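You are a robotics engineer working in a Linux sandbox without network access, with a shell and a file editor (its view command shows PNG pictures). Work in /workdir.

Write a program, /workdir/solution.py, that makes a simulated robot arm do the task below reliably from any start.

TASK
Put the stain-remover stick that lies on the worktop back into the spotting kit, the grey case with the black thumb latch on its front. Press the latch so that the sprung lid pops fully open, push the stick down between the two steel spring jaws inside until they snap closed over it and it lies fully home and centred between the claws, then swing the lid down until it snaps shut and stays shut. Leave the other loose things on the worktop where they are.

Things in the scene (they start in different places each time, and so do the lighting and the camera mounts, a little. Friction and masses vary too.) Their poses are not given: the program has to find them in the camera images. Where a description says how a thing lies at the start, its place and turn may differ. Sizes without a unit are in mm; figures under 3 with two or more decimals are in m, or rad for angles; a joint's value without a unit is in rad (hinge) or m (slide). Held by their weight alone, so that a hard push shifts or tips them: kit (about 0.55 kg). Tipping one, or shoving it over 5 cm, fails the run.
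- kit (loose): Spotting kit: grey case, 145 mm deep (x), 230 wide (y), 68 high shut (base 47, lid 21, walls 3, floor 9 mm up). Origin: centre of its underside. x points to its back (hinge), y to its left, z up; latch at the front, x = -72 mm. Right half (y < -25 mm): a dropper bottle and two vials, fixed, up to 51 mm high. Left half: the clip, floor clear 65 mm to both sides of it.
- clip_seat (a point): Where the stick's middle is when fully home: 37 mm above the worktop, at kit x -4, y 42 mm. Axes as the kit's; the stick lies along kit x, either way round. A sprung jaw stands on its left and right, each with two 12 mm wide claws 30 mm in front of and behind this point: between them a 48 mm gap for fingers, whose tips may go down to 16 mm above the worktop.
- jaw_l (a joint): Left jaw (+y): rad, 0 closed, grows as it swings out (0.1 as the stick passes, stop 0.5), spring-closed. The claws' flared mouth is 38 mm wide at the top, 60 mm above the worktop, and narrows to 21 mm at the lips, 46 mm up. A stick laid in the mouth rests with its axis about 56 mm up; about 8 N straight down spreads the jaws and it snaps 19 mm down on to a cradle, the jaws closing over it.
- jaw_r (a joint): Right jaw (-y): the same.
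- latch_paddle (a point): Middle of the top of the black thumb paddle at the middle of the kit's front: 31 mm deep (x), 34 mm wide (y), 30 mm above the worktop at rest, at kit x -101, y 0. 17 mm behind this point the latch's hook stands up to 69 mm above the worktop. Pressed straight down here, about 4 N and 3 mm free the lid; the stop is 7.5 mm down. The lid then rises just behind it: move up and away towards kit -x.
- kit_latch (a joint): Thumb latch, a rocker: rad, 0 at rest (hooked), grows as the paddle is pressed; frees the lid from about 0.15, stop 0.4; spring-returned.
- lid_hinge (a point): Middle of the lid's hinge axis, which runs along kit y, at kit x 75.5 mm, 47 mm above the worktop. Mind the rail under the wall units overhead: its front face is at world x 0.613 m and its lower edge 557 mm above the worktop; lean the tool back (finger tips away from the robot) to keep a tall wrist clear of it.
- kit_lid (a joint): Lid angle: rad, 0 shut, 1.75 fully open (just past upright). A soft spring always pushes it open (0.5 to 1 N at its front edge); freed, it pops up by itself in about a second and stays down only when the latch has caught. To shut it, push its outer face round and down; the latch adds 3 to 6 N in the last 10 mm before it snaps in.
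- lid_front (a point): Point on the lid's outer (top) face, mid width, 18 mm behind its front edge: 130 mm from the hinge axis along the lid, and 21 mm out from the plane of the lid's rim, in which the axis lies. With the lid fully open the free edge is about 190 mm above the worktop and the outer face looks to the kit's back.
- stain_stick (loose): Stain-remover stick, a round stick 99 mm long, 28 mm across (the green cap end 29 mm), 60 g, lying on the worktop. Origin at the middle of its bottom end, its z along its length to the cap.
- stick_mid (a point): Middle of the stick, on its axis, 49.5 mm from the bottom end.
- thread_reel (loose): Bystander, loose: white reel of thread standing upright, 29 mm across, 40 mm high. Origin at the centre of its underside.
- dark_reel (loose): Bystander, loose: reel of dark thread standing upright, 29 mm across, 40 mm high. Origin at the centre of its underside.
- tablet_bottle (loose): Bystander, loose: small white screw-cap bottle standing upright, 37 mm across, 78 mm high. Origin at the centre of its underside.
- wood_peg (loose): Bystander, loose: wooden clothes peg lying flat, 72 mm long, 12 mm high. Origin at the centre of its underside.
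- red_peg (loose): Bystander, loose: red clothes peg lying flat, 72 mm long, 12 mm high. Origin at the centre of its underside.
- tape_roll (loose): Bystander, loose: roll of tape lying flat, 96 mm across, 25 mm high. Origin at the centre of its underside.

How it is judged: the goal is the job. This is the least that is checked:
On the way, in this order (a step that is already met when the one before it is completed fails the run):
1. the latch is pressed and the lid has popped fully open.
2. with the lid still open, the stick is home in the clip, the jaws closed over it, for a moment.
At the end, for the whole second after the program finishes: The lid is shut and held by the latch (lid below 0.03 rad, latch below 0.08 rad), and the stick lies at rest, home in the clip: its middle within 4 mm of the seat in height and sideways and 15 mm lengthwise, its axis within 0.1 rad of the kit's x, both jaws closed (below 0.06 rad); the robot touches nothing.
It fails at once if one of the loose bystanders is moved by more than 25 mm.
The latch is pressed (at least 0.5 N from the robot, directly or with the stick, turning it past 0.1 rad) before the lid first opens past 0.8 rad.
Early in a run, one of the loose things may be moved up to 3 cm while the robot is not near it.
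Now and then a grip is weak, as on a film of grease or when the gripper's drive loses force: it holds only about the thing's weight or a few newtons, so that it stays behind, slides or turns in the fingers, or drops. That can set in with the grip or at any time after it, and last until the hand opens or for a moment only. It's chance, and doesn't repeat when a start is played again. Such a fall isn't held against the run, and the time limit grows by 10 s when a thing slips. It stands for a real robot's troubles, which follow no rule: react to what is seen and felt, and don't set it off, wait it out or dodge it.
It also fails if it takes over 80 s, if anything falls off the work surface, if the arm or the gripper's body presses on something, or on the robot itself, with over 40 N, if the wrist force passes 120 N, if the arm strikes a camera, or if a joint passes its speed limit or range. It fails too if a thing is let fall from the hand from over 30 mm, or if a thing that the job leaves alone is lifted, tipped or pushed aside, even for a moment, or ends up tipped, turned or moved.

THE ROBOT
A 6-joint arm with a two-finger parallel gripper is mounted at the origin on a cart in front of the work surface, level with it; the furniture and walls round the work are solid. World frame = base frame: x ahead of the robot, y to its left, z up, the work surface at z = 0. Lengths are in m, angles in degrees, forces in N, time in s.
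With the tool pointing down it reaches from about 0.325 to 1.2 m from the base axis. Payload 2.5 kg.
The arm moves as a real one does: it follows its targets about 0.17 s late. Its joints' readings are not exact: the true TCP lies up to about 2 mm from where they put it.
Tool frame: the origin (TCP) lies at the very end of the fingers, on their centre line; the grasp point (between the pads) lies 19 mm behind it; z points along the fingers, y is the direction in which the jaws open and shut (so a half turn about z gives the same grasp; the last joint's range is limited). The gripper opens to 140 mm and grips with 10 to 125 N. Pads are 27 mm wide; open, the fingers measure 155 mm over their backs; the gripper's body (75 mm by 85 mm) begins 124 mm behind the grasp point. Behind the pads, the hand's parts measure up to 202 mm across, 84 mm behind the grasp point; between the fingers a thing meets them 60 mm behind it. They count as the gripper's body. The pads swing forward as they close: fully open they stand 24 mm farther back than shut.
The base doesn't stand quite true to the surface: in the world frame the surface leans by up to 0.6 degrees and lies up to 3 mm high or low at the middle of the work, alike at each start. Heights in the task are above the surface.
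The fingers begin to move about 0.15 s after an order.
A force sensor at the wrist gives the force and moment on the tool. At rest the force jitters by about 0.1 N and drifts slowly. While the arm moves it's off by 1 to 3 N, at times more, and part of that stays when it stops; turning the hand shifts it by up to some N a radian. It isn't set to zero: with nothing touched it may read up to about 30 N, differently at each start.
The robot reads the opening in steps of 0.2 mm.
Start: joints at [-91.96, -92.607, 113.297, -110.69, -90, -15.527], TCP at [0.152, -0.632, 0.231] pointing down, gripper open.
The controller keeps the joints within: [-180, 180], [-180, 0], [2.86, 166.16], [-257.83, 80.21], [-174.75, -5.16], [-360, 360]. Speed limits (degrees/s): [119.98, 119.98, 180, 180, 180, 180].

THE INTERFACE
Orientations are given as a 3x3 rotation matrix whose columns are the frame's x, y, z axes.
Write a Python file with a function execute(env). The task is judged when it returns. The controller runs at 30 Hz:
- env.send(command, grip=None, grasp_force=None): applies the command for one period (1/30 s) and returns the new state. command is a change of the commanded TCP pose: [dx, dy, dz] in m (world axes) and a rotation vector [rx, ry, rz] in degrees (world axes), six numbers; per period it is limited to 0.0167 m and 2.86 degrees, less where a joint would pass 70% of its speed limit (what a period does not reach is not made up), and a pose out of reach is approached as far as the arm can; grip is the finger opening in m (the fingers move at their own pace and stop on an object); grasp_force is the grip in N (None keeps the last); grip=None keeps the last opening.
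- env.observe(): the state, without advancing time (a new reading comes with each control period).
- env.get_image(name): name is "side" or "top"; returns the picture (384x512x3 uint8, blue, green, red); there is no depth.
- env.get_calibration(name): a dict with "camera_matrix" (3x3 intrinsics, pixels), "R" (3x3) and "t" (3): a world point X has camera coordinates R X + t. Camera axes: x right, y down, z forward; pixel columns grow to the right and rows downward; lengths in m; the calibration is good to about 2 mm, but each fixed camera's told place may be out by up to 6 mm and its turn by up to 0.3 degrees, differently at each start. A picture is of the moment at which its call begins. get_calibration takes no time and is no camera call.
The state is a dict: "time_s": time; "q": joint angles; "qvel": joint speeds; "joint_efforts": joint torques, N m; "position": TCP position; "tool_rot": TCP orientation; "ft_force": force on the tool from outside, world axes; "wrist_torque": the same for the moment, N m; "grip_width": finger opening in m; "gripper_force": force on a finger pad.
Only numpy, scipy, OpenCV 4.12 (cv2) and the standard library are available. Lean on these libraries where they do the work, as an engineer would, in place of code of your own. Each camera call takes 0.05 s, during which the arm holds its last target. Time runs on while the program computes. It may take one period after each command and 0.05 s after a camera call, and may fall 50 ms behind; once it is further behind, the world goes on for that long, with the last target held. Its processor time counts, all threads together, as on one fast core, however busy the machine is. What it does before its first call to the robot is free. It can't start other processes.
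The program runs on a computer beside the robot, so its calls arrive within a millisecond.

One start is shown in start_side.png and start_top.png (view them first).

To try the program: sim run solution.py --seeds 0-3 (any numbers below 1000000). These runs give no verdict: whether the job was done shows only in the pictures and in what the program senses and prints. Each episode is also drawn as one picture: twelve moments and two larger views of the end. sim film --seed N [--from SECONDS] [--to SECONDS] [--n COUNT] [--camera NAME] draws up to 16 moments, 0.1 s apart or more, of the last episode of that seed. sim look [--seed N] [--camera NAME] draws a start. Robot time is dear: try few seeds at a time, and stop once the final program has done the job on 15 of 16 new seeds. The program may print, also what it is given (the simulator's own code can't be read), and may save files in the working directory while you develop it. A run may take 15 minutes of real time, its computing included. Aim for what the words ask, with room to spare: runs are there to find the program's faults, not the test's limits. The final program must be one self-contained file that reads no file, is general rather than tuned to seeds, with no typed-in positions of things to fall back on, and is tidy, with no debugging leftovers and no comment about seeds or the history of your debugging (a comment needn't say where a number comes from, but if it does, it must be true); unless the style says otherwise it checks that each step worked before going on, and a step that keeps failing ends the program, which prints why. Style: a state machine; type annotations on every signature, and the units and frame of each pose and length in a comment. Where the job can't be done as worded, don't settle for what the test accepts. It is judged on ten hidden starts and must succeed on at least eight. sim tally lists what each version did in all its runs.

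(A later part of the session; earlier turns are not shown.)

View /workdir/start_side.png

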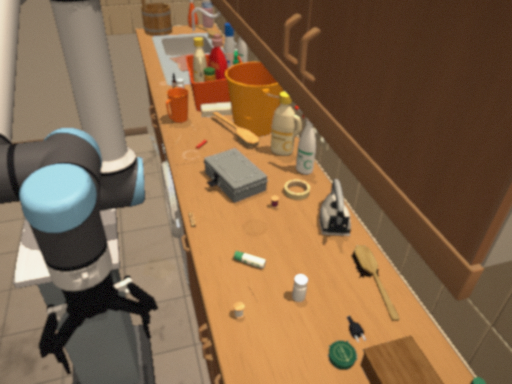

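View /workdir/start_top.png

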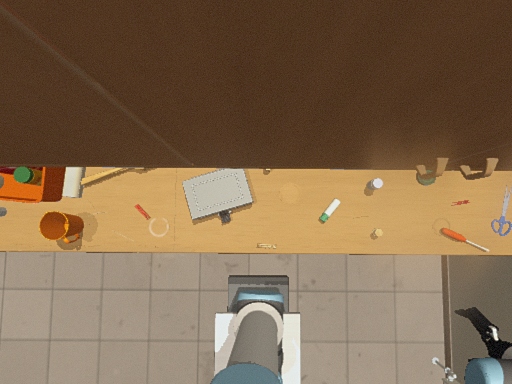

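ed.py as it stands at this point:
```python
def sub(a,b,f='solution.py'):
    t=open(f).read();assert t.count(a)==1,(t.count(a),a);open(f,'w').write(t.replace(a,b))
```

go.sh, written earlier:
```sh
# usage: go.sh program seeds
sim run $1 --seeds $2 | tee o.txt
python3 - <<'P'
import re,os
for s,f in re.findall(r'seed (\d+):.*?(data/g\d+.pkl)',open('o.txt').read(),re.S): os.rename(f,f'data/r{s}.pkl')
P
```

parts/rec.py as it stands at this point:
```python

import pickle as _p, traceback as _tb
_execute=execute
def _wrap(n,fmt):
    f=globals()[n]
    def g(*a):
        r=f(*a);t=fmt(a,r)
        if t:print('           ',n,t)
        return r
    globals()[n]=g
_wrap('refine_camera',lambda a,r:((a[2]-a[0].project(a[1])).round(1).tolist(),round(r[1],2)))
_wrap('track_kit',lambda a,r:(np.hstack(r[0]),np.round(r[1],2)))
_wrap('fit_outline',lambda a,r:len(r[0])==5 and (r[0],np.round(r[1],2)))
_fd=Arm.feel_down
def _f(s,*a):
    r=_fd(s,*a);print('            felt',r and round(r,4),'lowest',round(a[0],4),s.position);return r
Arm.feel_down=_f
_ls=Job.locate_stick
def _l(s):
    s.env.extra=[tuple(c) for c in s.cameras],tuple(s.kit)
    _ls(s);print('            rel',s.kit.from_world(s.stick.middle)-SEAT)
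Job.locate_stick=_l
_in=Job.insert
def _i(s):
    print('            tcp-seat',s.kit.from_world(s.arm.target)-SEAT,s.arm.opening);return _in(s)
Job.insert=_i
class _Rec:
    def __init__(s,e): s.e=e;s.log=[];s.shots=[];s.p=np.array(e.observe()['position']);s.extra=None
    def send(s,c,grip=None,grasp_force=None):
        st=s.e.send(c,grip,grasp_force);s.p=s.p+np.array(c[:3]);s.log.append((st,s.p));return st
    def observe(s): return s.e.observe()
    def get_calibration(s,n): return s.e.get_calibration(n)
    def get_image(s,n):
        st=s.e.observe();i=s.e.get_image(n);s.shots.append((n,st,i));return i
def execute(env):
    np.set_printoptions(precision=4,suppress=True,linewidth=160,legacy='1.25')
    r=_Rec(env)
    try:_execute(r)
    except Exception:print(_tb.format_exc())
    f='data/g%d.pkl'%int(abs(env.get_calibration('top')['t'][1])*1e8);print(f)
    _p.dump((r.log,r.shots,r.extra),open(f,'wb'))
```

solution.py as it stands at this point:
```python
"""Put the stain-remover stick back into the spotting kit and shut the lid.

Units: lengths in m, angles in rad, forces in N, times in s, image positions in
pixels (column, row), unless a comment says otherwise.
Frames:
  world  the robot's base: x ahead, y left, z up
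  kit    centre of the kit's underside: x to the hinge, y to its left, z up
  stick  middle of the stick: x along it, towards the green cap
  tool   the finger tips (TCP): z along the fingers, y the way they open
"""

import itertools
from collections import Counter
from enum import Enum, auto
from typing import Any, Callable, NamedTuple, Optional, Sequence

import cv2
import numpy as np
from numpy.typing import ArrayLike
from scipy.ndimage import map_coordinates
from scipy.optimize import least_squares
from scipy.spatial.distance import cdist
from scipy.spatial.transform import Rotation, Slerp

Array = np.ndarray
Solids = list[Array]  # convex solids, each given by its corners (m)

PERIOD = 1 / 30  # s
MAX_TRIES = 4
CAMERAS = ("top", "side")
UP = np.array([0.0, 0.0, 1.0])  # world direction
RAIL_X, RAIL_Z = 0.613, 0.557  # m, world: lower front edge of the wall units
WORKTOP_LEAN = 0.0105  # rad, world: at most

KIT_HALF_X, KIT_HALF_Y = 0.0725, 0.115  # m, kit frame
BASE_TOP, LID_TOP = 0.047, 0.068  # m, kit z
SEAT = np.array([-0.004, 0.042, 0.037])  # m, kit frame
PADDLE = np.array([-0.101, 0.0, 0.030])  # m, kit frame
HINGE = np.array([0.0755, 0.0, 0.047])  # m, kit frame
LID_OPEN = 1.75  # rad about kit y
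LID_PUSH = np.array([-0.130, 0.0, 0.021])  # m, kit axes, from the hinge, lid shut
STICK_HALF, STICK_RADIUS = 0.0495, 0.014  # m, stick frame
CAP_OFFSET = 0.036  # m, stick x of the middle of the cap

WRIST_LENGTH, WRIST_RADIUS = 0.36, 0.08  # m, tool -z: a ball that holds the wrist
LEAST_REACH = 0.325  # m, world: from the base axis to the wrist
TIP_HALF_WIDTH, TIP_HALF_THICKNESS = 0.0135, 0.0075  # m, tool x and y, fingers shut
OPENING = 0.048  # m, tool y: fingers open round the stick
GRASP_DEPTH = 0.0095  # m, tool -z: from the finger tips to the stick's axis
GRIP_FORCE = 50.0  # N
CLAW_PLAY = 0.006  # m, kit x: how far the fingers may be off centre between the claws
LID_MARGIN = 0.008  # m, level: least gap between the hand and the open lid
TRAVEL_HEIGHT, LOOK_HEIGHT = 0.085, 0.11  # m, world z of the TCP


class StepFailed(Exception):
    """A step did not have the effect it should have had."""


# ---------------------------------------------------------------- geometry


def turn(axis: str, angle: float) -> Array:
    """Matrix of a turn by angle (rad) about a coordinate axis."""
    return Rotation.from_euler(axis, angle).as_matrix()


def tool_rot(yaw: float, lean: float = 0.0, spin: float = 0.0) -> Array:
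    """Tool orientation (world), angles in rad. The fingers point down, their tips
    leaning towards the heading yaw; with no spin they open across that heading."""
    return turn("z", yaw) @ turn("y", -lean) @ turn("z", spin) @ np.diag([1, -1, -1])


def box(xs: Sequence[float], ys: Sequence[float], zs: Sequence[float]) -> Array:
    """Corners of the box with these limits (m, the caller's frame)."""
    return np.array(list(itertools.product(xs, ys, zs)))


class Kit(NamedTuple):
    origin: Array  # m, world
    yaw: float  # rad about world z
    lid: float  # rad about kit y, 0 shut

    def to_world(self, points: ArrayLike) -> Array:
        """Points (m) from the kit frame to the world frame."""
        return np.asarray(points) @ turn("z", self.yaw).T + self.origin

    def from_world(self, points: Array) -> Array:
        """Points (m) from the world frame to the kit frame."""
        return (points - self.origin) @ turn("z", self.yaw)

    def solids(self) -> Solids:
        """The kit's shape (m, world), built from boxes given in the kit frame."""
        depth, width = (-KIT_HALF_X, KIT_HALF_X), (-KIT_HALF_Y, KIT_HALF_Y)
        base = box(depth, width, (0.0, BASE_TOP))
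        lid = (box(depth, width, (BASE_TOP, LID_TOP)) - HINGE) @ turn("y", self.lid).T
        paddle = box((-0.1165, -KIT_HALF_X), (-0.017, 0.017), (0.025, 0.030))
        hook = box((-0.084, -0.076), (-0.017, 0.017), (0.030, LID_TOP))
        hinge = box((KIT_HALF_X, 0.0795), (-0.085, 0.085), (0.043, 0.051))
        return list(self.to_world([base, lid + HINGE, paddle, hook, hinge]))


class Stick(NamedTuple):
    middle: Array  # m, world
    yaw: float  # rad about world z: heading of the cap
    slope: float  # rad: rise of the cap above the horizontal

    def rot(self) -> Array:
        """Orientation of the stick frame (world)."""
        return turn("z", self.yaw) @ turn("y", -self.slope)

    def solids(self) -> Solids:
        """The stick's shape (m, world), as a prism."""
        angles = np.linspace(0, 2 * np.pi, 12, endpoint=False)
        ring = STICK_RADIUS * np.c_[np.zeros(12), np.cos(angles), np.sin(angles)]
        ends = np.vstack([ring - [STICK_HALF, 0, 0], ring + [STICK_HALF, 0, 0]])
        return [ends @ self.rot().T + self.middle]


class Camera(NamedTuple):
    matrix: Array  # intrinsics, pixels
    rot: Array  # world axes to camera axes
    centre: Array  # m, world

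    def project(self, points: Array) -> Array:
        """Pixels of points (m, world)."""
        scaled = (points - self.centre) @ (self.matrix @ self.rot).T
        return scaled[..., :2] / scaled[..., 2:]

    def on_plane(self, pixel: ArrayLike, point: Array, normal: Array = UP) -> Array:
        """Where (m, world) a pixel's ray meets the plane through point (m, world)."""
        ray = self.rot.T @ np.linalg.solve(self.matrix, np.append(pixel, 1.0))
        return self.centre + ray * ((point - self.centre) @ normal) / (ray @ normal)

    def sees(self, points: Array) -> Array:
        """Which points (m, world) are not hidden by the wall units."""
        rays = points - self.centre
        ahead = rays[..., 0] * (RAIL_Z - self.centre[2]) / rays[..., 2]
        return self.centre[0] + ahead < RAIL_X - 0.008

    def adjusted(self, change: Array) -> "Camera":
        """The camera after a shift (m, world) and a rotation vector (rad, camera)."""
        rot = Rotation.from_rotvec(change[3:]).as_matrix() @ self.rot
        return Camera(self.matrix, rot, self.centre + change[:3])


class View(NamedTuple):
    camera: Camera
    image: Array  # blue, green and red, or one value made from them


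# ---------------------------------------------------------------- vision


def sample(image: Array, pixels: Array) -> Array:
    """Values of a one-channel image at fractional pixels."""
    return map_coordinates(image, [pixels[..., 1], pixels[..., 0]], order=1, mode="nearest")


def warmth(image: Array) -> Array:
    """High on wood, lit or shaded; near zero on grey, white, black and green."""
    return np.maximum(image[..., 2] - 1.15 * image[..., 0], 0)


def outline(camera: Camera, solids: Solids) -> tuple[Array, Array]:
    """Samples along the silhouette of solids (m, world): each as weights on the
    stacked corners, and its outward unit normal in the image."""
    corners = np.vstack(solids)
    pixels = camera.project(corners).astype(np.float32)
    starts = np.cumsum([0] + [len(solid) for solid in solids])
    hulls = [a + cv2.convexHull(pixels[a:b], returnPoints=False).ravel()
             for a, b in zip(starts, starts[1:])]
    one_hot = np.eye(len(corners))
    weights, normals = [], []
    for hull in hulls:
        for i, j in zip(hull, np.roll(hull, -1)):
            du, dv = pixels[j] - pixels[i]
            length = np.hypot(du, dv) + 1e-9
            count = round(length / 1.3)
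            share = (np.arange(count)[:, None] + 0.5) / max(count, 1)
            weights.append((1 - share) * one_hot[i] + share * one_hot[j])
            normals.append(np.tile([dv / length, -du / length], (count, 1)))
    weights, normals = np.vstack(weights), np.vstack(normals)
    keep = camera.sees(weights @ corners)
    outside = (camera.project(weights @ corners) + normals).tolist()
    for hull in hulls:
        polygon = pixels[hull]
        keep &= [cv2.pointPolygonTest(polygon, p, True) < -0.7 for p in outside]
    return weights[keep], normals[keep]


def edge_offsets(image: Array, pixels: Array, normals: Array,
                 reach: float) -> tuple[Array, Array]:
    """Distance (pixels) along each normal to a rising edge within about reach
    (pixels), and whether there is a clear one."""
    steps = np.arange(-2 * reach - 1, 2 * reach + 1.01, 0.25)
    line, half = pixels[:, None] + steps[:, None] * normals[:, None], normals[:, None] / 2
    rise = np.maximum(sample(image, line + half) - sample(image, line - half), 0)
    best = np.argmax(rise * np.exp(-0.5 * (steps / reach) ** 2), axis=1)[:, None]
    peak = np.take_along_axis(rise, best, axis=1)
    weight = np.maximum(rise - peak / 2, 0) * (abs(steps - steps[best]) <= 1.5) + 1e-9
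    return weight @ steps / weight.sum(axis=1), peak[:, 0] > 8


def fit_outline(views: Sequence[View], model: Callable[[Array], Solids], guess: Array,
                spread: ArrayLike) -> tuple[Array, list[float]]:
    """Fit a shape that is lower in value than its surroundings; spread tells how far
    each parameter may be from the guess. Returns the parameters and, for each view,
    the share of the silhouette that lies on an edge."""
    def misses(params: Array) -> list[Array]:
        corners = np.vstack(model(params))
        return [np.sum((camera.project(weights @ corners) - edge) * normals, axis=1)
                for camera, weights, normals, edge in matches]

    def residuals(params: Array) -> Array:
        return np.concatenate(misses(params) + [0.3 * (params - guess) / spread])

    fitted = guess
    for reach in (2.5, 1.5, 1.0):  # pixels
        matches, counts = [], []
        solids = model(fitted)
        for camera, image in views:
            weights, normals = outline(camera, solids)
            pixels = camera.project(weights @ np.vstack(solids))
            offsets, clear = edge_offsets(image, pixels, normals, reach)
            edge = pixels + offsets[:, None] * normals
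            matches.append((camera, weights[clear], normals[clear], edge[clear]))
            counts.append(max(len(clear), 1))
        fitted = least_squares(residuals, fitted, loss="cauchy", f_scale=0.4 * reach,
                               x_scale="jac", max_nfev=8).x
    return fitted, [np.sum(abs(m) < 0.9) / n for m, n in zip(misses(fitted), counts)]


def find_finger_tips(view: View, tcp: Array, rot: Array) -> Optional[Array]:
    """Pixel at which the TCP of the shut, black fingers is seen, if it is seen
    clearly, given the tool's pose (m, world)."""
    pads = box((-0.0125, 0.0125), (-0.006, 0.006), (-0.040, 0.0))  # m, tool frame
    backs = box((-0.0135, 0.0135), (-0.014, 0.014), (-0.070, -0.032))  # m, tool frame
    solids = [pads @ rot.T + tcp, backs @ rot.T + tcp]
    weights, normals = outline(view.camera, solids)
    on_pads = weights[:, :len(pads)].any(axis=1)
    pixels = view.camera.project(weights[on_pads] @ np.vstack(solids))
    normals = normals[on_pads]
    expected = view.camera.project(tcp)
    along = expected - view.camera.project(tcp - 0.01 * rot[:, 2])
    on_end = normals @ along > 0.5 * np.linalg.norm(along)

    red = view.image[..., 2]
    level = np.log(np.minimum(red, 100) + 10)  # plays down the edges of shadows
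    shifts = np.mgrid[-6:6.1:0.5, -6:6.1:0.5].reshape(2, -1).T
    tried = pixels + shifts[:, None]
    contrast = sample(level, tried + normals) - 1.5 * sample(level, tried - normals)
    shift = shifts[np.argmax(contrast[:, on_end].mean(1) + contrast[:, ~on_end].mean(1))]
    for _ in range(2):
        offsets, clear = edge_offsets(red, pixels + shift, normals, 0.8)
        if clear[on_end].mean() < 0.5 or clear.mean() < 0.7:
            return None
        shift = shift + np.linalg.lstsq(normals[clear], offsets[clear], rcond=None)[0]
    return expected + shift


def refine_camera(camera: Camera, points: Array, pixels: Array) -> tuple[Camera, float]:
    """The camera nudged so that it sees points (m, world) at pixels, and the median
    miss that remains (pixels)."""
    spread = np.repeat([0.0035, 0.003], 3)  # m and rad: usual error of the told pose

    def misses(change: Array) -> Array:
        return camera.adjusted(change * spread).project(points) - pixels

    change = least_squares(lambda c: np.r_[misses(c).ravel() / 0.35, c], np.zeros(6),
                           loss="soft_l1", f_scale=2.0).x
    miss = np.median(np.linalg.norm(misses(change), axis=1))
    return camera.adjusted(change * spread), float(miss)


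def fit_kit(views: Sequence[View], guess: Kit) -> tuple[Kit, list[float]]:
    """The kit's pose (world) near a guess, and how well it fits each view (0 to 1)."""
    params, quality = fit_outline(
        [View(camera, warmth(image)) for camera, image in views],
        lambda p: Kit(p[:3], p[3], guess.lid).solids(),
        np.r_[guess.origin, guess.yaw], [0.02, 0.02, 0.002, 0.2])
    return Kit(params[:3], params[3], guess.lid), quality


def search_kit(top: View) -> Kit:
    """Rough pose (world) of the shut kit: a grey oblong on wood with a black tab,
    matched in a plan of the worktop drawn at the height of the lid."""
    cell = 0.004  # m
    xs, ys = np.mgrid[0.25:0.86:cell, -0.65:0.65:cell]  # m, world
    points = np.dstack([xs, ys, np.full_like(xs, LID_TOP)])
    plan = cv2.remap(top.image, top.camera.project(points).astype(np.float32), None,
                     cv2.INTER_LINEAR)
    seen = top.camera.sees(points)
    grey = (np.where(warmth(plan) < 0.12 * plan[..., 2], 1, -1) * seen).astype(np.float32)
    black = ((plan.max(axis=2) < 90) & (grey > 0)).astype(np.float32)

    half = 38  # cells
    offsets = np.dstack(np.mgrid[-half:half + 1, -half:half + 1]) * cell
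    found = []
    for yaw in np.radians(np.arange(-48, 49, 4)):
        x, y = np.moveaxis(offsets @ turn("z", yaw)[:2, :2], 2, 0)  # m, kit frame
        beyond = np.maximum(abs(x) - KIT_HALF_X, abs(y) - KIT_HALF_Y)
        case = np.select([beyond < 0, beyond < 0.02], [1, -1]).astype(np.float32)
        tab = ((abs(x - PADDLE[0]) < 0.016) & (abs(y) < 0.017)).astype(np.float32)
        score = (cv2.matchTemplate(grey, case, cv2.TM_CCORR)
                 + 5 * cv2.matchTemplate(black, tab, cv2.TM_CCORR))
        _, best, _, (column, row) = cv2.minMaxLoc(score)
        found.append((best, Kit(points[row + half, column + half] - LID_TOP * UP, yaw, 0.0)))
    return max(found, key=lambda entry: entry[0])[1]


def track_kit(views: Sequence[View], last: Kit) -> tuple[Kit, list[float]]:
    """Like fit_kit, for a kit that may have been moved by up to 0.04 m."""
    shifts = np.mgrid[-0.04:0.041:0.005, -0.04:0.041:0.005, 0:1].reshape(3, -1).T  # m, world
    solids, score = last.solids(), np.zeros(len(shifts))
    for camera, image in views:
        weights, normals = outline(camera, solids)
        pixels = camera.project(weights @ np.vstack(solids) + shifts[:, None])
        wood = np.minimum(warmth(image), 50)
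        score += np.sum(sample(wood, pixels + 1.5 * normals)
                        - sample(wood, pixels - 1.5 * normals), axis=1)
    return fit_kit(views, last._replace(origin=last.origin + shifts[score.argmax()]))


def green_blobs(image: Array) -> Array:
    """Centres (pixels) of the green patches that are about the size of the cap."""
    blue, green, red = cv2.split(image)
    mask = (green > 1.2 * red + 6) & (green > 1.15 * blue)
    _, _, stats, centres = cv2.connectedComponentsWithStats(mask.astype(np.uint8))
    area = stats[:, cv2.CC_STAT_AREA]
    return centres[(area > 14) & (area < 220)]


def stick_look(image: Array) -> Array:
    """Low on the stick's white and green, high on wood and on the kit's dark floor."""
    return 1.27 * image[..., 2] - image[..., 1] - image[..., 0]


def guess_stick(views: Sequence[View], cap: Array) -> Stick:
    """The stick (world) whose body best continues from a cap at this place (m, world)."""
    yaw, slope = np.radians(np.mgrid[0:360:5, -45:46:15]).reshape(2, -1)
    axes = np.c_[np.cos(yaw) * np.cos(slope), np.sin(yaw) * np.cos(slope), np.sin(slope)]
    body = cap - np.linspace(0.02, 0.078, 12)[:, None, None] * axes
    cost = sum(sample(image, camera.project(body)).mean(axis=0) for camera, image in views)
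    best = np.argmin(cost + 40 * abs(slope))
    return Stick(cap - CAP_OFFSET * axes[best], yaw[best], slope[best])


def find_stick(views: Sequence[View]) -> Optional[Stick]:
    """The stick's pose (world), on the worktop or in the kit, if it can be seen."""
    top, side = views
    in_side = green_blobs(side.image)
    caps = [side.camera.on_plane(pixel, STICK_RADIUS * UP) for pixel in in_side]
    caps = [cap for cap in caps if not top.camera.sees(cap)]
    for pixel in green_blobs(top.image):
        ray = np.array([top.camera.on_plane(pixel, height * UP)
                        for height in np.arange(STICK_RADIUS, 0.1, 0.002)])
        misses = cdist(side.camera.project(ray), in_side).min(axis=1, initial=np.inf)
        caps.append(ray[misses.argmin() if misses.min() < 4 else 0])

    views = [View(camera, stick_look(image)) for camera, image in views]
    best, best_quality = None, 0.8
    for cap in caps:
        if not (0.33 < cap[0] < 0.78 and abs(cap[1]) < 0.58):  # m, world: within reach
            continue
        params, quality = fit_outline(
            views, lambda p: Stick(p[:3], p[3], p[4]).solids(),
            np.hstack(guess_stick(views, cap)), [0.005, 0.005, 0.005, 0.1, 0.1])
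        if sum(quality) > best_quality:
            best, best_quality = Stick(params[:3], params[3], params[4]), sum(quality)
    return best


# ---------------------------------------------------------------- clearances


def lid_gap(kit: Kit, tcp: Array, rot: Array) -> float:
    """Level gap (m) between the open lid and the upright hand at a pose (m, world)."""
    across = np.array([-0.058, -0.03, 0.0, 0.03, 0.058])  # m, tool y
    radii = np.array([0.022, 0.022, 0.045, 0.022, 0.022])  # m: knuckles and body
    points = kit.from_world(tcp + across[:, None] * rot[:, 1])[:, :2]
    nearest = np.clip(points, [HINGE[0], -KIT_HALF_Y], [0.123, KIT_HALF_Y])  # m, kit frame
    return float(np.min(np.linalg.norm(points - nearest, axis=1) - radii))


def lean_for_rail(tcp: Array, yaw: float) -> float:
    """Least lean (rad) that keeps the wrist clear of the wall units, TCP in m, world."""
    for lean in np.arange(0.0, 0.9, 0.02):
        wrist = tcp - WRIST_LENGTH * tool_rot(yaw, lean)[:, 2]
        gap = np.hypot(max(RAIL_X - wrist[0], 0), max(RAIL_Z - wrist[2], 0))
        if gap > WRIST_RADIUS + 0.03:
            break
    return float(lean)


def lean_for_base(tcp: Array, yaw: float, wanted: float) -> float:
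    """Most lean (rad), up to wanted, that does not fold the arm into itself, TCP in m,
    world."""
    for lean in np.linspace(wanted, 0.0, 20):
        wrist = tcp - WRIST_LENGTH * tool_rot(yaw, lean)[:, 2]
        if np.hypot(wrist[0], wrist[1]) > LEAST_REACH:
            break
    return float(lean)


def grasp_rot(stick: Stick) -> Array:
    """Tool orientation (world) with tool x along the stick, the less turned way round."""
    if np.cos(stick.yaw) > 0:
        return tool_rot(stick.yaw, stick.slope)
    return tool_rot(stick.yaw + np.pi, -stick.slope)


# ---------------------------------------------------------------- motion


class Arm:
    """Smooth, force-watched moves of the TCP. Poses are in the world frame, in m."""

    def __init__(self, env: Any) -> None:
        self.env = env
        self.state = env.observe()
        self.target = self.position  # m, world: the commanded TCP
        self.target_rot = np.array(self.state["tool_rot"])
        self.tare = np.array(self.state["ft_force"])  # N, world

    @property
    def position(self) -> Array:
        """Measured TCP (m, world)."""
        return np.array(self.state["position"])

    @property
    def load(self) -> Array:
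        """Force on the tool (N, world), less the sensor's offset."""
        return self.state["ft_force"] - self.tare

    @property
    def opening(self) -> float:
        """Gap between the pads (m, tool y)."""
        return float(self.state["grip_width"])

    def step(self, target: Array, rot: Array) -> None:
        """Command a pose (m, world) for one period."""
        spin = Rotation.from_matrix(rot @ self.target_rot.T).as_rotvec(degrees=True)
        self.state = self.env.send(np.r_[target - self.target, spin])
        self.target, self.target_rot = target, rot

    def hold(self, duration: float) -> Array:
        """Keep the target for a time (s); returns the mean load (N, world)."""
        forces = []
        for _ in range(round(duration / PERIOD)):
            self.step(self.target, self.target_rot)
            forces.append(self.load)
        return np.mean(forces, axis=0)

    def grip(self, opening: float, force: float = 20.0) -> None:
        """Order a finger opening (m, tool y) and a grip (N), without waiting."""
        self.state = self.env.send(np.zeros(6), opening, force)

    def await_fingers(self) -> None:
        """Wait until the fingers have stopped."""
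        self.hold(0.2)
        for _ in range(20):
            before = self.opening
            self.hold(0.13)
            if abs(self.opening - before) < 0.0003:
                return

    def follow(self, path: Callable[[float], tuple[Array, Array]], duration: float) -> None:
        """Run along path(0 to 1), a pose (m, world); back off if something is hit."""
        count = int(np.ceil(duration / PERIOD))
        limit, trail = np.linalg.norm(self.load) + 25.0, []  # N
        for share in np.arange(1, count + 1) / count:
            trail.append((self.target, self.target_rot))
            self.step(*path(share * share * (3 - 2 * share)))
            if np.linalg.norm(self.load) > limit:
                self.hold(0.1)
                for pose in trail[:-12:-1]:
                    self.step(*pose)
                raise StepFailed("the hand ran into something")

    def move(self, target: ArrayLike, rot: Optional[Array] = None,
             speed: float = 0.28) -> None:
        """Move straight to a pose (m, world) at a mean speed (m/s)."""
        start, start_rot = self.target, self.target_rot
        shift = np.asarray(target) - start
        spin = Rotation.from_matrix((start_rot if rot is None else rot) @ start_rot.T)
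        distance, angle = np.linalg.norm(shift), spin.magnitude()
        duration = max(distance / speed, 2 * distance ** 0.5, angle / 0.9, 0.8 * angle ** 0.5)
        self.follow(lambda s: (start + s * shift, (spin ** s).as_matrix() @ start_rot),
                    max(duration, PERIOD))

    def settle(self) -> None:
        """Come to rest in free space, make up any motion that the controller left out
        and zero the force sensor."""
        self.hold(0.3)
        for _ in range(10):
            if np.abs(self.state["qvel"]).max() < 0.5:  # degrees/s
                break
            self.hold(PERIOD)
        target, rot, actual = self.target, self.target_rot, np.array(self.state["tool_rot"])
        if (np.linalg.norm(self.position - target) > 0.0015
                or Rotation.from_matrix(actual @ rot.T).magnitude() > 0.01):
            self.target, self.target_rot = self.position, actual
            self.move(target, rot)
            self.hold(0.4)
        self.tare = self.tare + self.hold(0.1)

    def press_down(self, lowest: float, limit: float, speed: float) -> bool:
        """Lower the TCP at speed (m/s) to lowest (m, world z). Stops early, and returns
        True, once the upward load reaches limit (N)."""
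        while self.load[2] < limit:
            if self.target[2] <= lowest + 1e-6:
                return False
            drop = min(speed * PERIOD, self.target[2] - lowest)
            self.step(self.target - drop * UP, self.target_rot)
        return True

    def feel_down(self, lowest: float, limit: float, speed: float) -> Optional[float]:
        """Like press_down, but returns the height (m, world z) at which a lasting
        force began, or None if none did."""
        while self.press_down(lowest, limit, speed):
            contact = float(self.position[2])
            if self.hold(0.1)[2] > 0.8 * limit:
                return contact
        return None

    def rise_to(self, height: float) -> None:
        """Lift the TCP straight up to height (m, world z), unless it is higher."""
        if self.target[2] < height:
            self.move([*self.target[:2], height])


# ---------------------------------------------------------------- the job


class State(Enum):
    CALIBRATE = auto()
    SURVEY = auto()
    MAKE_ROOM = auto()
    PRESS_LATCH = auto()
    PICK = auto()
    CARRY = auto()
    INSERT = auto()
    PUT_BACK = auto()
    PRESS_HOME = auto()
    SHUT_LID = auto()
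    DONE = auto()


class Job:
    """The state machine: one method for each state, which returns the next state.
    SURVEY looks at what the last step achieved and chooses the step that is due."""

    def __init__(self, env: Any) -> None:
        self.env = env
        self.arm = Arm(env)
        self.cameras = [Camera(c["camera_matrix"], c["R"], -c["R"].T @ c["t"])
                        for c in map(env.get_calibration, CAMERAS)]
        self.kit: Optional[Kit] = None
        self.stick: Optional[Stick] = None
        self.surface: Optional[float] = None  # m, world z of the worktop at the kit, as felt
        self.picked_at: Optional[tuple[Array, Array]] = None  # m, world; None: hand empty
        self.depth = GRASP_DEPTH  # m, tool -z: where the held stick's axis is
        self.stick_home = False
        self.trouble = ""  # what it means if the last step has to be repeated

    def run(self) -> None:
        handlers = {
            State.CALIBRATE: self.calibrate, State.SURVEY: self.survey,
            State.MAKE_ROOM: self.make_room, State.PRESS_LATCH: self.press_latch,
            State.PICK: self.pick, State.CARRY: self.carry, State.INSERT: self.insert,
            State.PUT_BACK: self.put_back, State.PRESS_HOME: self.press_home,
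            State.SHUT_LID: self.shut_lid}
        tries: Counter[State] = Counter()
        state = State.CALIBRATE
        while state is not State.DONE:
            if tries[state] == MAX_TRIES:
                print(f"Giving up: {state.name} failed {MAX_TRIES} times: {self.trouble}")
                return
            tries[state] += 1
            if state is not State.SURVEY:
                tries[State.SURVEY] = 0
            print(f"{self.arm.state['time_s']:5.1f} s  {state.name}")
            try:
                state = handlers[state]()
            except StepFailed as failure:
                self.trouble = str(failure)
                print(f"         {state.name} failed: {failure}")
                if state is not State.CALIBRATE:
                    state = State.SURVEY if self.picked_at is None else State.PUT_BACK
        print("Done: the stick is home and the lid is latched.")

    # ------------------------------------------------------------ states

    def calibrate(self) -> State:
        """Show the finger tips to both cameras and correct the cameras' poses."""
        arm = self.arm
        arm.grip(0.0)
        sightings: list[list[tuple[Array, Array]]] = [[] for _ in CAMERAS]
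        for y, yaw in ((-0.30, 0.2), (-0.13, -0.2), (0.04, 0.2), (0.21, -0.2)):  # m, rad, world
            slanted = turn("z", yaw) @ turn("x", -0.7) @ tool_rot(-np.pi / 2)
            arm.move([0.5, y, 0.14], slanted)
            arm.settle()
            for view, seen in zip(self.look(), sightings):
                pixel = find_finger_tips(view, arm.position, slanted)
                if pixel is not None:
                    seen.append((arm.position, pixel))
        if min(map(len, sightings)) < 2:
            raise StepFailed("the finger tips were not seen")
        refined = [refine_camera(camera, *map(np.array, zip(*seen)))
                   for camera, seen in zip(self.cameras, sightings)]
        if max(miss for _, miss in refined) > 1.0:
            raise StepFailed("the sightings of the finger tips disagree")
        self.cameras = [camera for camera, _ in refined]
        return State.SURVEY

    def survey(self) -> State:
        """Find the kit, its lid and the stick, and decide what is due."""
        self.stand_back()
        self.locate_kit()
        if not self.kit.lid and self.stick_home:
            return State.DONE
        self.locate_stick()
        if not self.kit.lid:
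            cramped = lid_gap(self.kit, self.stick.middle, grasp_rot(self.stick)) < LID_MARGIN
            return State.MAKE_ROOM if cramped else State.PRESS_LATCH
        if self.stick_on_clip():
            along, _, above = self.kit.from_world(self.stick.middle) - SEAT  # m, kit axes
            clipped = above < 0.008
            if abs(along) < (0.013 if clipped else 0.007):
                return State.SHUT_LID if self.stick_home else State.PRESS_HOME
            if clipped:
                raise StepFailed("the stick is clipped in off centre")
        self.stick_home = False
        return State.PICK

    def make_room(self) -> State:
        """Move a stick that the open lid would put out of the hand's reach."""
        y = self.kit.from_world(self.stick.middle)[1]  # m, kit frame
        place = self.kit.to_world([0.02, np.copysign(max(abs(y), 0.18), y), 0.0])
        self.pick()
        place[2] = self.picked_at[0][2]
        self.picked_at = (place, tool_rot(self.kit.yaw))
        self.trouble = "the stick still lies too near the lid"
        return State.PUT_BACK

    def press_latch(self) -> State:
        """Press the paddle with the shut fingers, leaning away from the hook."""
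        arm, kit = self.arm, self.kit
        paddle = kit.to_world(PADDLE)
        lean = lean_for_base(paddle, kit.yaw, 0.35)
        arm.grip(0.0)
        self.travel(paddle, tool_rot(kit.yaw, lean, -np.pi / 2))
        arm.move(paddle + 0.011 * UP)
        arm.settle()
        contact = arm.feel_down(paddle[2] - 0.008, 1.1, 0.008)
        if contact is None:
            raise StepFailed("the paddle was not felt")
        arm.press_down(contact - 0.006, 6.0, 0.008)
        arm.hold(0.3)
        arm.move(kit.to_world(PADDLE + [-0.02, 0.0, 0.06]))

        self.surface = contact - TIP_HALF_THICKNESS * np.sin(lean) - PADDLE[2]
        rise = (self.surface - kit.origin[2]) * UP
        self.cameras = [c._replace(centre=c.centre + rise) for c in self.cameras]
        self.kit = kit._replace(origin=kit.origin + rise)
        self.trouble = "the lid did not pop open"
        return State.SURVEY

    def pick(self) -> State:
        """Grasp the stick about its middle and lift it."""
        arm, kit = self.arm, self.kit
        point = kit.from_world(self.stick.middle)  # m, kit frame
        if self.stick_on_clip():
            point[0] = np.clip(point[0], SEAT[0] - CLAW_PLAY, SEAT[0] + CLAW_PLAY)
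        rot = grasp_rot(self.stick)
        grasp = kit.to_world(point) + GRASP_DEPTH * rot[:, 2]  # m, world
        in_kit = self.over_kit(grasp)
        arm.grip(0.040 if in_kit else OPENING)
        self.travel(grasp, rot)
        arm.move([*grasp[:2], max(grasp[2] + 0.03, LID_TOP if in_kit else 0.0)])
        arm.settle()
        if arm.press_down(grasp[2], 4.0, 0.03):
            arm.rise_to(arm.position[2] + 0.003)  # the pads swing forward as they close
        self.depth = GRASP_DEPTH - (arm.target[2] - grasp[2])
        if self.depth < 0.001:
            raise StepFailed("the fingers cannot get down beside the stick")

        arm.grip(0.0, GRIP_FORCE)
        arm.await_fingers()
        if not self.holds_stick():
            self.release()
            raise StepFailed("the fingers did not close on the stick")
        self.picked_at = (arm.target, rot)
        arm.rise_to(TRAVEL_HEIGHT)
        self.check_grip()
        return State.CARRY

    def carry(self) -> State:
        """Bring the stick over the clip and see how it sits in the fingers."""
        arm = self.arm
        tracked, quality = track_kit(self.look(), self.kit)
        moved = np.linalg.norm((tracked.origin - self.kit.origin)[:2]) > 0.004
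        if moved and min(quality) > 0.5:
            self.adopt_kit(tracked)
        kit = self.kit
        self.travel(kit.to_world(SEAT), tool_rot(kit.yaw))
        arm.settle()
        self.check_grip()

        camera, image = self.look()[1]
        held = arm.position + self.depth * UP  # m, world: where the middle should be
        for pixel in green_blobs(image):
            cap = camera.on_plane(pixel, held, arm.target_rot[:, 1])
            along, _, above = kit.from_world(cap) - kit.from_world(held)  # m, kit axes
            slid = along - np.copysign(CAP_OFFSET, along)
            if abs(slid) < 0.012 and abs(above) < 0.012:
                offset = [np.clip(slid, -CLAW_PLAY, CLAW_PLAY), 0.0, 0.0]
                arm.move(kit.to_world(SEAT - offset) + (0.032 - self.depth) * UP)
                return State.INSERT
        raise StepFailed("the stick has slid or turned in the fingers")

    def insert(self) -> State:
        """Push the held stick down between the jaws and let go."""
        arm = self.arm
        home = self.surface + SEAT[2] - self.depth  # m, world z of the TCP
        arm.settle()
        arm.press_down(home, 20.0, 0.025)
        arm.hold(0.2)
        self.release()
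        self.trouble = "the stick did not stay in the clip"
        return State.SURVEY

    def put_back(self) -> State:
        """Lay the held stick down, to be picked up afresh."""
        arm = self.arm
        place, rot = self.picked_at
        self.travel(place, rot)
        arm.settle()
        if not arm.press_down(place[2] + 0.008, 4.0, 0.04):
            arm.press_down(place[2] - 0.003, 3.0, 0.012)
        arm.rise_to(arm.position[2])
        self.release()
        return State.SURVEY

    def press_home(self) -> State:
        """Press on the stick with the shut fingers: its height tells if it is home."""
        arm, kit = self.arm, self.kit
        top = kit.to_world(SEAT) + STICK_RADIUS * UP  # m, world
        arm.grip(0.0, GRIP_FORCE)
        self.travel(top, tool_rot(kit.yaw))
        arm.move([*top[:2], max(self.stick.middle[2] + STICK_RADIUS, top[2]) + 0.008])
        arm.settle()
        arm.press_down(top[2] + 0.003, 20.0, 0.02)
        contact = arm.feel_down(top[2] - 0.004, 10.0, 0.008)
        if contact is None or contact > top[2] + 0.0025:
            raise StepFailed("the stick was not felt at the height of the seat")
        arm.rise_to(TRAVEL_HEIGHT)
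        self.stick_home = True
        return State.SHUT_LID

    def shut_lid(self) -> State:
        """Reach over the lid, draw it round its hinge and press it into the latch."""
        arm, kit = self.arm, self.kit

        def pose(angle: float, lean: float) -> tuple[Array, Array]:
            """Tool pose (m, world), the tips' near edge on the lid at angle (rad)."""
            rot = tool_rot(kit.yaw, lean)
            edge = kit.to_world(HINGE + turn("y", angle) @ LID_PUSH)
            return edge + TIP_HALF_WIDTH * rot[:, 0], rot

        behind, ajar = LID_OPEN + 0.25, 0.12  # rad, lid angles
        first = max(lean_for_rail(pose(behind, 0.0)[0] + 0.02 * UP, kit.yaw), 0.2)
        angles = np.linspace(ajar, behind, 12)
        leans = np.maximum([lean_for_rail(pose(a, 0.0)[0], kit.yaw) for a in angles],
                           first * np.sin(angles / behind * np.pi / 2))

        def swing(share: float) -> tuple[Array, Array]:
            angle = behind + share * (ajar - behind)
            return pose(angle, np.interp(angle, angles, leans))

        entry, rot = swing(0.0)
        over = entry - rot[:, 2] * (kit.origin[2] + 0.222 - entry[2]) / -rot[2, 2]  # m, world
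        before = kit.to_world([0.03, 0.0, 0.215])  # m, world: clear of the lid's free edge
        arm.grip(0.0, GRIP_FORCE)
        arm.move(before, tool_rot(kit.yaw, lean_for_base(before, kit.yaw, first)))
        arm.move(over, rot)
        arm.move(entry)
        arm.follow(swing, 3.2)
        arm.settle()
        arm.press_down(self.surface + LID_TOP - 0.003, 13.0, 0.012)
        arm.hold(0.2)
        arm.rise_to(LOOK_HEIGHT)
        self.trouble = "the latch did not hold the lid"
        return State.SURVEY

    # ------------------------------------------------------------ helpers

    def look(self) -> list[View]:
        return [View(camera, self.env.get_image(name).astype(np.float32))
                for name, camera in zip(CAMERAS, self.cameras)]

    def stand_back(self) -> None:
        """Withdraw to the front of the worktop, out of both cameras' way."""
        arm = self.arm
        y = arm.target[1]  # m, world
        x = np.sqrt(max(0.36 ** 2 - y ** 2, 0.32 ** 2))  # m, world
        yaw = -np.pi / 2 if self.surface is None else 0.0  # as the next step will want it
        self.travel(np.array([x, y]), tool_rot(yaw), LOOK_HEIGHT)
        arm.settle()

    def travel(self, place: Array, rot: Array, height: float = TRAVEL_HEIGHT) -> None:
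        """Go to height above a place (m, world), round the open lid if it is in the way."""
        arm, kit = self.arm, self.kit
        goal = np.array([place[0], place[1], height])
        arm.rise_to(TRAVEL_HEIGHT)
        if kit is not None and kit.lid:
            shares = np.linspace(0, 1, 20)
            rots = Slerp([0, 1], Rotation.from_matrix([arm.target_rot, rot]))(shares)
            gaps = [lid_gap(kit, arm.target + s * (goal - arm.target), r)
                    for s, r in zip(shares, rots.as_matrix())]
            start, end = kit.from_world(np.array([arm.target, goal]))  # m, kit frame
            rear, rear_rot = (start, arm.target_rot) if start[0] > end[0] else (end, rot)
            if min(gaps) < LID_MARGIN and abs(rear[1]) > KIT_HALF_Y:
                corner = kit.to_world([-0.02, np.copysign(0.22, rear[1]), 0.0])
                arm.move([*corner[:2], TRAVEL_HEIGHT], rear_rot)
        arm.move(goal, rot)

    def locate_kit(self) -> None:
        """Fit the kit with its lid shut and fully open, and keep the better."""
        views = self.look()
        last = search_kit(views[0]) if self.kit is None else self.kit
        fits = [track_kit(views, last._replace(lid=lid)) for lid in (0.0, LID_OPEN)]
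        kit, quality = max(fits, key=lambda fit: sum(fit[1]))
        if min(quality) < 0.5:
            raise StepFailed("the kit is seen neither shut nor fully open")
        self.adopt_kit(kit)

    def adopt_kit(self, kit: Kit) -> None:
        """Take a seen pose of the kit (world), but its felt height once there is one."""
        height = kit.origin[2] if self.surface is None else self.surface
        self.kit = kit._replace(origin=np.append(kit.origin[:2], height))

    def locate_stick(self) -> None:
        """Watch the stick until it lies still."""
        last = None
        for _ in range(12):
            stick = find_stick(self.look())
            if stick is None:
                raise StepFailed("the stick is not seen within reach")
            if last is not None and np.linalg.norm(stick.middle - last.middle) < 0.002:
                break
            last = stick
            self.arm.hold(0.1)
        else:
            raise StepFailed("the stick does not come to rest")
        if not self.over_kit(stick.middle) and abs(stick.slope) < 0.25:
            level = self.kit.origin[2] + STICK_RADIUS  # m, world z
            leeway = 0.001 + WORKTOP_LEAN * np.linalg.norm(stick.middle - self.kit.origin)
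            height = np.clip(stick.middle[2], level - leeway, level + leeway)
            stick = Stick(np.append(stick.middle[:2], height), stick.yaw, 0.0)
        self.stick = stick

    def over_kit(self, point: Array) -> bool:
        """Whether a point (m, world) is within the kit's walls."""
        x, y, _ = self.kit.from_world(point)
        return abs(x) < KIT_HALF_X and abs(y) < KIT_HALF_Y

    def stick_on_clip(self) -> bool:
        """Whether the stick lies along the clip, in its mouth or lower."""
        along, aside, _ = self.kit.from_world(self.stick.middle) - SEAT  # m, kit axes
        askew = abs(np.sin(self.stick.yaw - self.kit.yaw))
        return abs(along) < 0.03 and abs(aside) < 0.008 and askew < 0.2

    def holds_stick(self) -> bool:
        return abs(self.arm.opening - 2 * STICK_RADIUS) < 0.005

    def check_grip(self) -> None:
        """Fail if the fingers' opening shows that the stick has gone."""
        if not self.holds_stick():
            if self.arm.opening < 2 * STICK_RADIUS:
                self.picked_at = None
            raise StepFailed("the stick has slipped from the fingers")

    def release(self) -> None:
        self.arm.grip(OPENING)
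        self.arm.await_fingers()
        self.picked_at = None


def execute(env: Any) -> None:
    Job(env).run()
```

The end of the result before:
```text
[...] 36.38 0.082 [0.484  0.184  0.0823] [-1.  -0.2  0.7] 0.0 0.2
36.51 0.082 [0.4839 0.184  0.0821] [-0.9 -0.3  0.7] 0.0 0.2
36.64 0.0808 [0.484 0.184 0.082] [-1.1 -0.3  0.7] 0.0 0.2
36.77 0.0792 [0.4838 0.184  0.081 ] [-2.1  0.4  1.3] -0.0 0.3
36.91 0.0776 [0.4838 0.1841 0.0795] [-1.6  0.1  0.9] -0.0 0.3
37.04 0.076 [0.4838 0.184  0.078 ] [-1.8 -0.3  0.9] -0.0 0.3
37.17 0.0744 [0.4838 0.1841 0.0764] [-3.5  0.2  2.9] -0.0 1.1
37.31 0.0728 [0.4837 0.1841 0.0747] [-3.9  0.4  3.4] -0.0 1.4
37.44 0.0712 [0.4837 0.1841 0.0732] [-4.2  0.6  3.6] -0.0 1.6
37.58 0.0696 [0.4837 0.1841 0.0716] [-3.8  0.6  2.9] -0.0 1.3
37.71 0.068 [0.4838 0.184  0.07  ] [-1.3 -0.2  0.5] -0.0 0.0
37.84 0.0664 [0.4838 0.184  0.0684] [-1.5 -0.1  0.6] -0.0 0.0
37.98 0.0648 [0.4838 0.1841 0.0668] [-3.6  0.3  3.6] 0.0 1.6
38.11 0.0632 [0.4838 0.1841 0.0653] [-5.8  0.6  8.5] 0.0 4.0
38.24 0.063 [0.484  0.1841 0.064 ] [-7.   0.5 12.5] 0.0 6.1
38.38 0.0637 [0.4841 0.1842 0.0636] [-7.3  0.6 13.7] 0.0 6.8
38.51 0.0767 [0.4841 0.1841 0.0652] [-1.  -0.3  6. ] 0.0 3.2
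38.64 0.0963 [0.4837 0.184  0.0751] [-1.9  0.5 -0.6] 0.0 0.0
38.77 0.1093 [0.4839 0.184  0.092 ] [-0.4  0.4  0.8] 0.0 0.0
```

```bash
cd /workdir; python3 - <<'E'
from ed import sub
sub('''        arm.press_down(home, 20.0, 0.025)
        arm.hold(0.2)
''','''        arm.press_down(home + 0.007, 20.0, 0.025)
        arm.press_down(home - 0.003, 9.0, 0.008)
''')
sub('''        return abs(self.arm.opening - 2 * STICK_RADIUS) < 0.005''','''        """Whether the fingers stand as far apart as when their soft pads grip the stick."""
        return 0.019 < self.arm.opening < 0.033''')
sub('LID_TOP - 0.003, 13.0','LID_TOP - 0.0015, 13.0')
sub('(0.032 - self.depth)','(0.029 - self.depth)')
sub('''\n        arm.grip(0.0, GRIP_FORCE)
        arm.await_fingers()''','''\n        arm.hold(0.1)
        arm.grip(0.0, GRIP_FORCE)
        arm.await_fingers()''')
sub(''';return _in(s)''',''';n=len(s.env.log);r=_in(s);L=s.env.log[n:];f=np.array([a['ft_force'] for a,p in L])-s.arm.tare;z=np.array([a['position'][2] for a,p in L]);lo=z<s.surface+.035;k=np.argmax(f[:,2]*lo);j=np.argmax(abs(f[:,1])*~lo);print('            depth',round(s.surface+.037-z[k],4),f[k].round(1),'side',f[j].round(1),'snap',(f[:,2]*~lo).max().round(1));return r''','parts/rec.py')
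sub("lambda a,r:(np.hstack(r[0]),np.round(r[1],2))","lambda a,r:'%s %s'%(np.hstack(r[0]),np.round(r[1],2))",'parts/rec.py')
sub("_wrap('fit_outline',lambda a,r:len(r[0])==5 and (r[0],np.round(r[1],2)))","_Q=[]\n_wrap('fit_outline',lambda a,r:len(r[0])==5 and _Q.append('%s %s'%(r[0],np.round(r[1],2))))",'parts/rec.py')
sub("-SEAT)\nJob.locate","-SEAT,_Q[-1])\nJob.locate",'parts/rec.py')
E
cat solution.py parts/rec.py > dev.py; sh go.sh dev.py 1-3
```

```bash
cd /workdir; cat > scan.py <<'E'
from solution import *
import subprocess,pickle,os
np.set_printoptions(precision=3,suppress=True,legacy='1.25')
D=[pickle.load(open(f'data/s{i}.pkl','rb'))['topc'] for i in range(12)]
cam=Camera(D[0]['camera_matrix'],Rotation.from_matrix([d['R'] for d in D]).mean().as_matrix(),np.mean([-d['R'].T@d['t'] for d in D],0))
R=[]
for i in range(12,112):
    o=subprocess.run(f'sim look --seed {i} --camera top',shell=True,capture_output=True,text=True)
    if 'picture' not in o.stdout: print(o.stdout,o.stderr);break
    f=o.stdout.split()[-1];v=View(cam,cv2.imread(f).astype('f4'))
    k,q=track_kit([v],search_kit(v));s=find_stick([v,v])
    if s is None or q[0]<.7:print('odd',i,f,q,s);continue
    R.append(np.r_[i,k.origin[:2],k.yaw,s.middle[:2],s.yaw,k.from_world(s.middle)[:2],lid_gap(k,s.middle,grasp_rot(s)),np.linalg.norm(k.to_world(PADDLE)[:2])])
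R=np.array(R);np.save('data/scan.npy',R);print(R.min(0),R.max(0),sep='\n')
for n,c in(('gap',R[:,9]),('near',R[:,10]),('far',-R[:,1]),('beside',abs(R[:,8]))):print(n);print(R[np.argsort(c)[:6]])
E
time python3 scan.py
```

```text
seed 1: ran (42.89 s, 0.16 s of it while the program computed)
  peaks (forces smoothed over 0.04 s; joint_speed as a share of its limit): {'wrist_N': 24.63, 'joint_speed': 0.62}
  printed:
      0.0 s  CALIBRATE
                refine_camera ([[-2.4, 1.1], [-2.2, 1.1], [-2.4, 1.1], [-2.3, 1.0]], 0.08)
                refine_camera ([[1.2, 0.1], [1.2, 0.0], [1.0, 0.1], [1.3, 0.1]], 0.11)
      6.6 s  SURVEY
                track_kit [ 0.5448 -0.2115 -0.0027  0.286   0.    ] [0.98 0.96]
                track_kit [ 0.5431 -0.2127  0.0005  0.2848  1.75  ] [0.52 0.38]
                rel [ 0.1218  0.4548 -0.0239] [0.5177 0.2983 0.0105 2.8753 0.008 ] [1. 1.]
      8.5 s  PRESS_LATCH
                felt 0.0325 lowest 0.0193 [ 0.4479 -0.24    0.0317]
     13.7 s  SURVEY
                track_kit [ 0.5441 -0.21   -0.0008  0.2891  0.    ] [0.78 0.49]
                track_kit [ 0.5436 -0.2124  0.0019  0.2809  1.75  ] [0.91 0.94]
                rel [ 0.1207  0.4558 -0.0236] [ 0.5177  0.2983  0.0133  2.8743 -0.0014] [1. 1.]
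     16.0 s  PICK
     21.4 s  CARRY
                track_kit [ 0.5436 -0.2123  0.0018  0.2813  1.75  ] [0.92 0.93]
     24.1 s  INSERT
                tcp-seat [-0.0002 -0.      0.0195] 0.024961
                depth 0.0086 [-6.8  5.2 24.2] side [-1.3  3.4  7.7] snap 10.3
     26.9 s  SURVEY
                track_kit [ 0.5447 -0.2105 -0.0011  0.2864  0.    ] [0.78 0.52]
                track_kit [ 0.5443 -0.2129  0.0018  0.278   1.75  ] [0.92 0.95]
                rel [-0.0014 -0.0013  0.0007] [ 0.5279 -0.1753  0.0377  3.4132  0.0322] [0.76 0.83]
     29.1 s  PRESS_HOME
                felt 0.0513 lowest 0.0469 [ 0.5293 -0.1739  0.0511]
     32.3 s  SHUT_LID
     40.0 s  SURVEY
                track_kit [ 0.5465 -0.2122 -0.0003  0.2838  0.    ] [0.97 0.95]
                track_kit [ 0.5449 -0.2132  0.0028  0.2805  1.75  ] [0.53 0.37]
    Done: the stick is home and the lid is latched.
    data/g58885867.pkl
seed 2: ran (48.21 s, 0.17 s of it while the program computed)
  peaks (forces smoothed over 0.04 s; joint_speed as a share of its limit): {'wrist_N': 45.87, 'joint_speed': 0.53}
  printed:
      0.0 s  CALIBRATE
                refine_camera ([[-0.5, -1.3], [-0.7, -1.4], [-0.8, -1.3], [-0.9, -1.5]], 0.11)
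                refine_camera ([[0.4, -3.1], [0.2, -2.8], [0.8, -0.6]], 0.52)
      6.7 s  SURVEY
                track_kit [ 0.6316  0.171   0.001  -0.2559  0.    ] [0.96 0.89]
                track_kit [ 0.6326  0.1712  0.0004 -0.2553  1.75  ] [0.81 0.39]
                rel [-0.0534 -0.3836 -0.0234] [ 0.4896 -0.145   0.0145  2.5676 -0.0198] [1.   0.95]
      8.6 s  PRESS_LATCH
                felt 0.0313 lowest 0.023 [0.534  0.1965 0.0306]
     13.6 s  SURVEY
                track_kit [ 0.631   0.1702 -0.0014 -0.2598  0.    ] [0.95 0.51]
                track_kit [ 0.6312  0.1713 -0.0019 -0.2595  1.75  ] [0.92 0.93]
                rel [-0.0516 -0.3841 -0.0235] [ 0.4897 -0.145   0.0122  2.5686 -0.0133] [1.   0.97]
     16.4 s  PICK
     21.1 s  CARRY
                track_kit [ 0.6311  0.1712 -0.0014 -0.2611  1.75  ] [0.93 0.69]
     23.5 s  INSERT
                tcp-seat [0.0015 0.     0.0195] 0.024961
                depth 0.0099 [-7.  -0.6 22. ] side [0.2 0.6 1.6] snap 9.1
     26.5 s  SURVEY
                track_kit [ 0.6317  0.1703 -0.0013 -0.2644  0.    ] [0.95 0.54]
                track_kit [ 0.6319  0.1714 -0.002  -0.2659  1.75  ] [0.91 0.95]
                rel [ 0.0001  0.002  -0.0002] [ 0.6398  0.2148  0.0355  2.8693 -0.0104] [0.8  0.91]
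     29.0 s  PRESS_HOME
                felt 0.0509 lowest 0.0457 [0.6398 0.213  0.0508]
     32.2 s  SHUT_LID
             SHUT_LID failed: the hand ran into something
     34.5 s  SURVEY
                track_kit [ 0.5966  0.1791 -0.0015 -0.2633  0.    ] [0.82 0.56]
                track_kit [ 0.5968  0.1806 -0.0021 -0.2611  1.75  ] [0.92 0.96]
                rel [-0.0007  0.0025 -0.0008] [0.6036 0.2247 0.0349 2.9203 0.0259] [0.78 0.91]
     37.1 s  SHUT_LID
     45.2 s  SURVEY
                track_kit [ 0.5985  0.1799 -0.0016 -0.2581  0.    ] [0.96 0.92]
                track_kit [ 0.5984  0.1806 -0.0023 -0.2571  1.75  ] [0.68 0.4 ]
    Done: the stick is home and the lid is latched.
    data/g60630668.pkl
seed 3: ran (43.18 s, 0.25 s of it while the program computed)
  peaks (forces smoothed over 0.04 s; joint_speed as a share of its limit): {'wrist_N': 22.93, 'joint_speed': 0.55}
  printed:
      0.0 s  CALIBRATE
                refine_camera ([[1.5, -0.4], [1.3, -0.3], [1.6, -0.7], [1.0, 0.0]], 0.22)
                refine_camera ([[1.1, -0.2], [1.1, 0.3], [1.2, 0.4], [1.1, 0.6]], 0.18)
      6.7 s  SURVEY
                track_kit [ 0.5813 -0.2688 -0.0009  0.0495  0.    ] [0.95 0.91]
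                track_kit [ 0.5826 -0.2687  0.0005  0.0524  1.75  ] [0.53 0.4 ]
                rel [-0.0619  0.3591 -0.0258] [ 0.4957  0.1285  0.0103  2.7053 -0.0056] [1.   0.96]
      8.6 s  PRESS_LATCH
                felt 0.0329 lowest 0.0211 [ 0.4805 -0.2739  0.0322]
     14.1 s  SURVEY
                track_kit [ 0.5787 -0.2677 -0.0003  0.0573  0.    ] [0.78 0.3 ]
                track_kit [ 0.5798 -0.2691  0.0011  0.0449  1.75  ] [0.93 0.82]
                rel [-0.0625  0.3591 -0.0255] [ 0.4954  0.1286  0.0119  2.7083 -0.0015] [1.   0.88]
     16.7 s  PICK
     21.6 s  CARRY
                track_kit [ 0.5797 -0.2691  0.0011  0.0441  1.75  ] [0.93 0.81]
     24.0 s  INSERT
                tcp-seat [-0.0022  0.      0.0195] 0.024961
                depth 0.0103 [-5.9  5.5 23.6] side [-1.   3.6  7.3] snap 10.0
     26.9 s  SURVEY
                track_kit [ 0.5795 -0.2683 -0.0001  0.0513  0.    ] [0.77 0.28]
                track_kit [ 0.5805 -0.2696  0.0009  0.0397  1.75  ] [0.9  0.79]
                rel [-0.0017 -0.0006  0.0008] [ 0.5732 -0.2285  0.0381  3.1804  0.0093] [0.84 0.81]
     29.3 s  PRESS_HOME
                felt 0.0518 lowest 0.0473 [ 0.5753 -0.2281  0.0516]
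     32.5 s  SHUT_LID
     40.2 s  SURVEY
                track_kit [ 0.5824 -0.2699  0.0004  0.0414  0.    ] [0.97 0.86]
                track_kit [ 0.5838 -0.2697  0.0017  0.0447  1.75  ] [0.52 0.39]
    Done: the stick is home and the lid is latched.
    data/g60230831.pkl
seed 1 drawn, picture: /workdir/pics/film_20_1.png
seed 2 drawn, picture: /workdir/pics/film_20_2.png
seed 3 drawn, picture: /workdir/pics/film_20_3.png
3 run
```

```text
odd 71 /workdir/pics/look_65.png [0.9389312977099237] None
[12.     0.458 -0.344 -0.331  0.409 -0.372  2.029 -0.216 -0.607  0.069
  0.402]
[111.      0.643   0.315   0.299   0.654   0.342   4.143   0.206   0.586
   0.457   0.575]
gap
[[48.     0.55   0.122  0.135  0.578 -0.077  3.61   0.001 -0.201  0.069
   0.463]
 [60.     0.565 -0.295  0.289  0.547 -0.008  3.608  0.064  0.281  0.087
   0.569]
 [26.     0.57   0.147  0.127  0.606 -0.119  2.611  0.002 -0.269  0.093
   0.489]
 [36.     0.48   0.126 -0.071  0.593 -0.145  4.143  0.132 -0.263  0.098
   0.402]
 [79.     0.51  -0.087 -0.331  0.518  0.101  2.888 -0.053  0.18   0.099
   0.418]
 [41.     0.507  0.134  0.192  0.542 -0.125  3.335 -0.015 -0.261  0.104
   0.424]]
near
[[ 36.      0.48    0.126  -0.071   0.593  -0.145   4.143   0.132  -0.263
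    0.098   0.402]
 [107.      0.493   0.151   0.155   0.626  -0.293   3.731   0.063  -0.46
    0.272   0.416]
 [ 57.      0.458   0.201  -0.117   0.514  -0.234   3.41    0.107  -0.425
    0.234   0.416]
 [ 79.      0.51   -0.087  -0.331   0.518   0.101   2.888  -0.053   0.18
    0.099   0.418]
 [ 41.      0.507   0.134   0.192   0.542  -0.125   3.335  -0.015  -0.261
    0.104   0.424]
 [ 75.      0.502   0.146   0.101   0.497  -0.081   4.135  -0.028  -0.226
    0.107   0.424]]
far
[[83.     0.643  0.027 -0.135  0.56  -0.186  3.134 -0.053 -0.222  0.122
   0.544]
 [23.     0.629  0.191 -0.284  0.447 -0.204  2.533 -0.064 -0.43   0.265
   0.575]
 [89.     0.624 -0.086 -0.324  0.606  0.235  3.373 -0.119  0.299  0.19
   0.531]
 [39.     0.62  -0.236 -0.123  0.507  0.254  2.68  -0.172  0.472  0.381
   0.566]
 [81.     0.62  -0.093  0.072  0.476  0.292  2.607 -0.116  0.394  0.294
   0.529]
 [19.     0.618 -0.172 -0.273  0.536  0.202  3.373 -0.18   0.339  0.264
   0.541]]
beside
[[51.     0.617 -0.079 -0.208  0.472  0.075  3.3   -0.173  0.121  0.204
   0.521]
 [22.     0.548 -0.137  0.073  0.462  0.027  3.203 -0.074  0.17   0.115
   0.47 ]
 [70.     0.567  0.162  0.268  0.464 -0.044  2.536 -0.154 -0.171  0.164
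   0.489]
 [79.     0.51  -0.087 -0.331  0.518  0.101  2.888 -0.053  0.18   0.099
   0.418]
 [97.     0.6    0.143  0.291  0.488 -0.091  2.485 -0.175 -0.192  0.186
   0.516]
 [48.     0.55   0.122  0.135  0.578 -0.077  3.61   0.001 -0.201  0.069
   0.463]]

real	5m30.544s
user	0m16.151s
sys	0m1.386s
```

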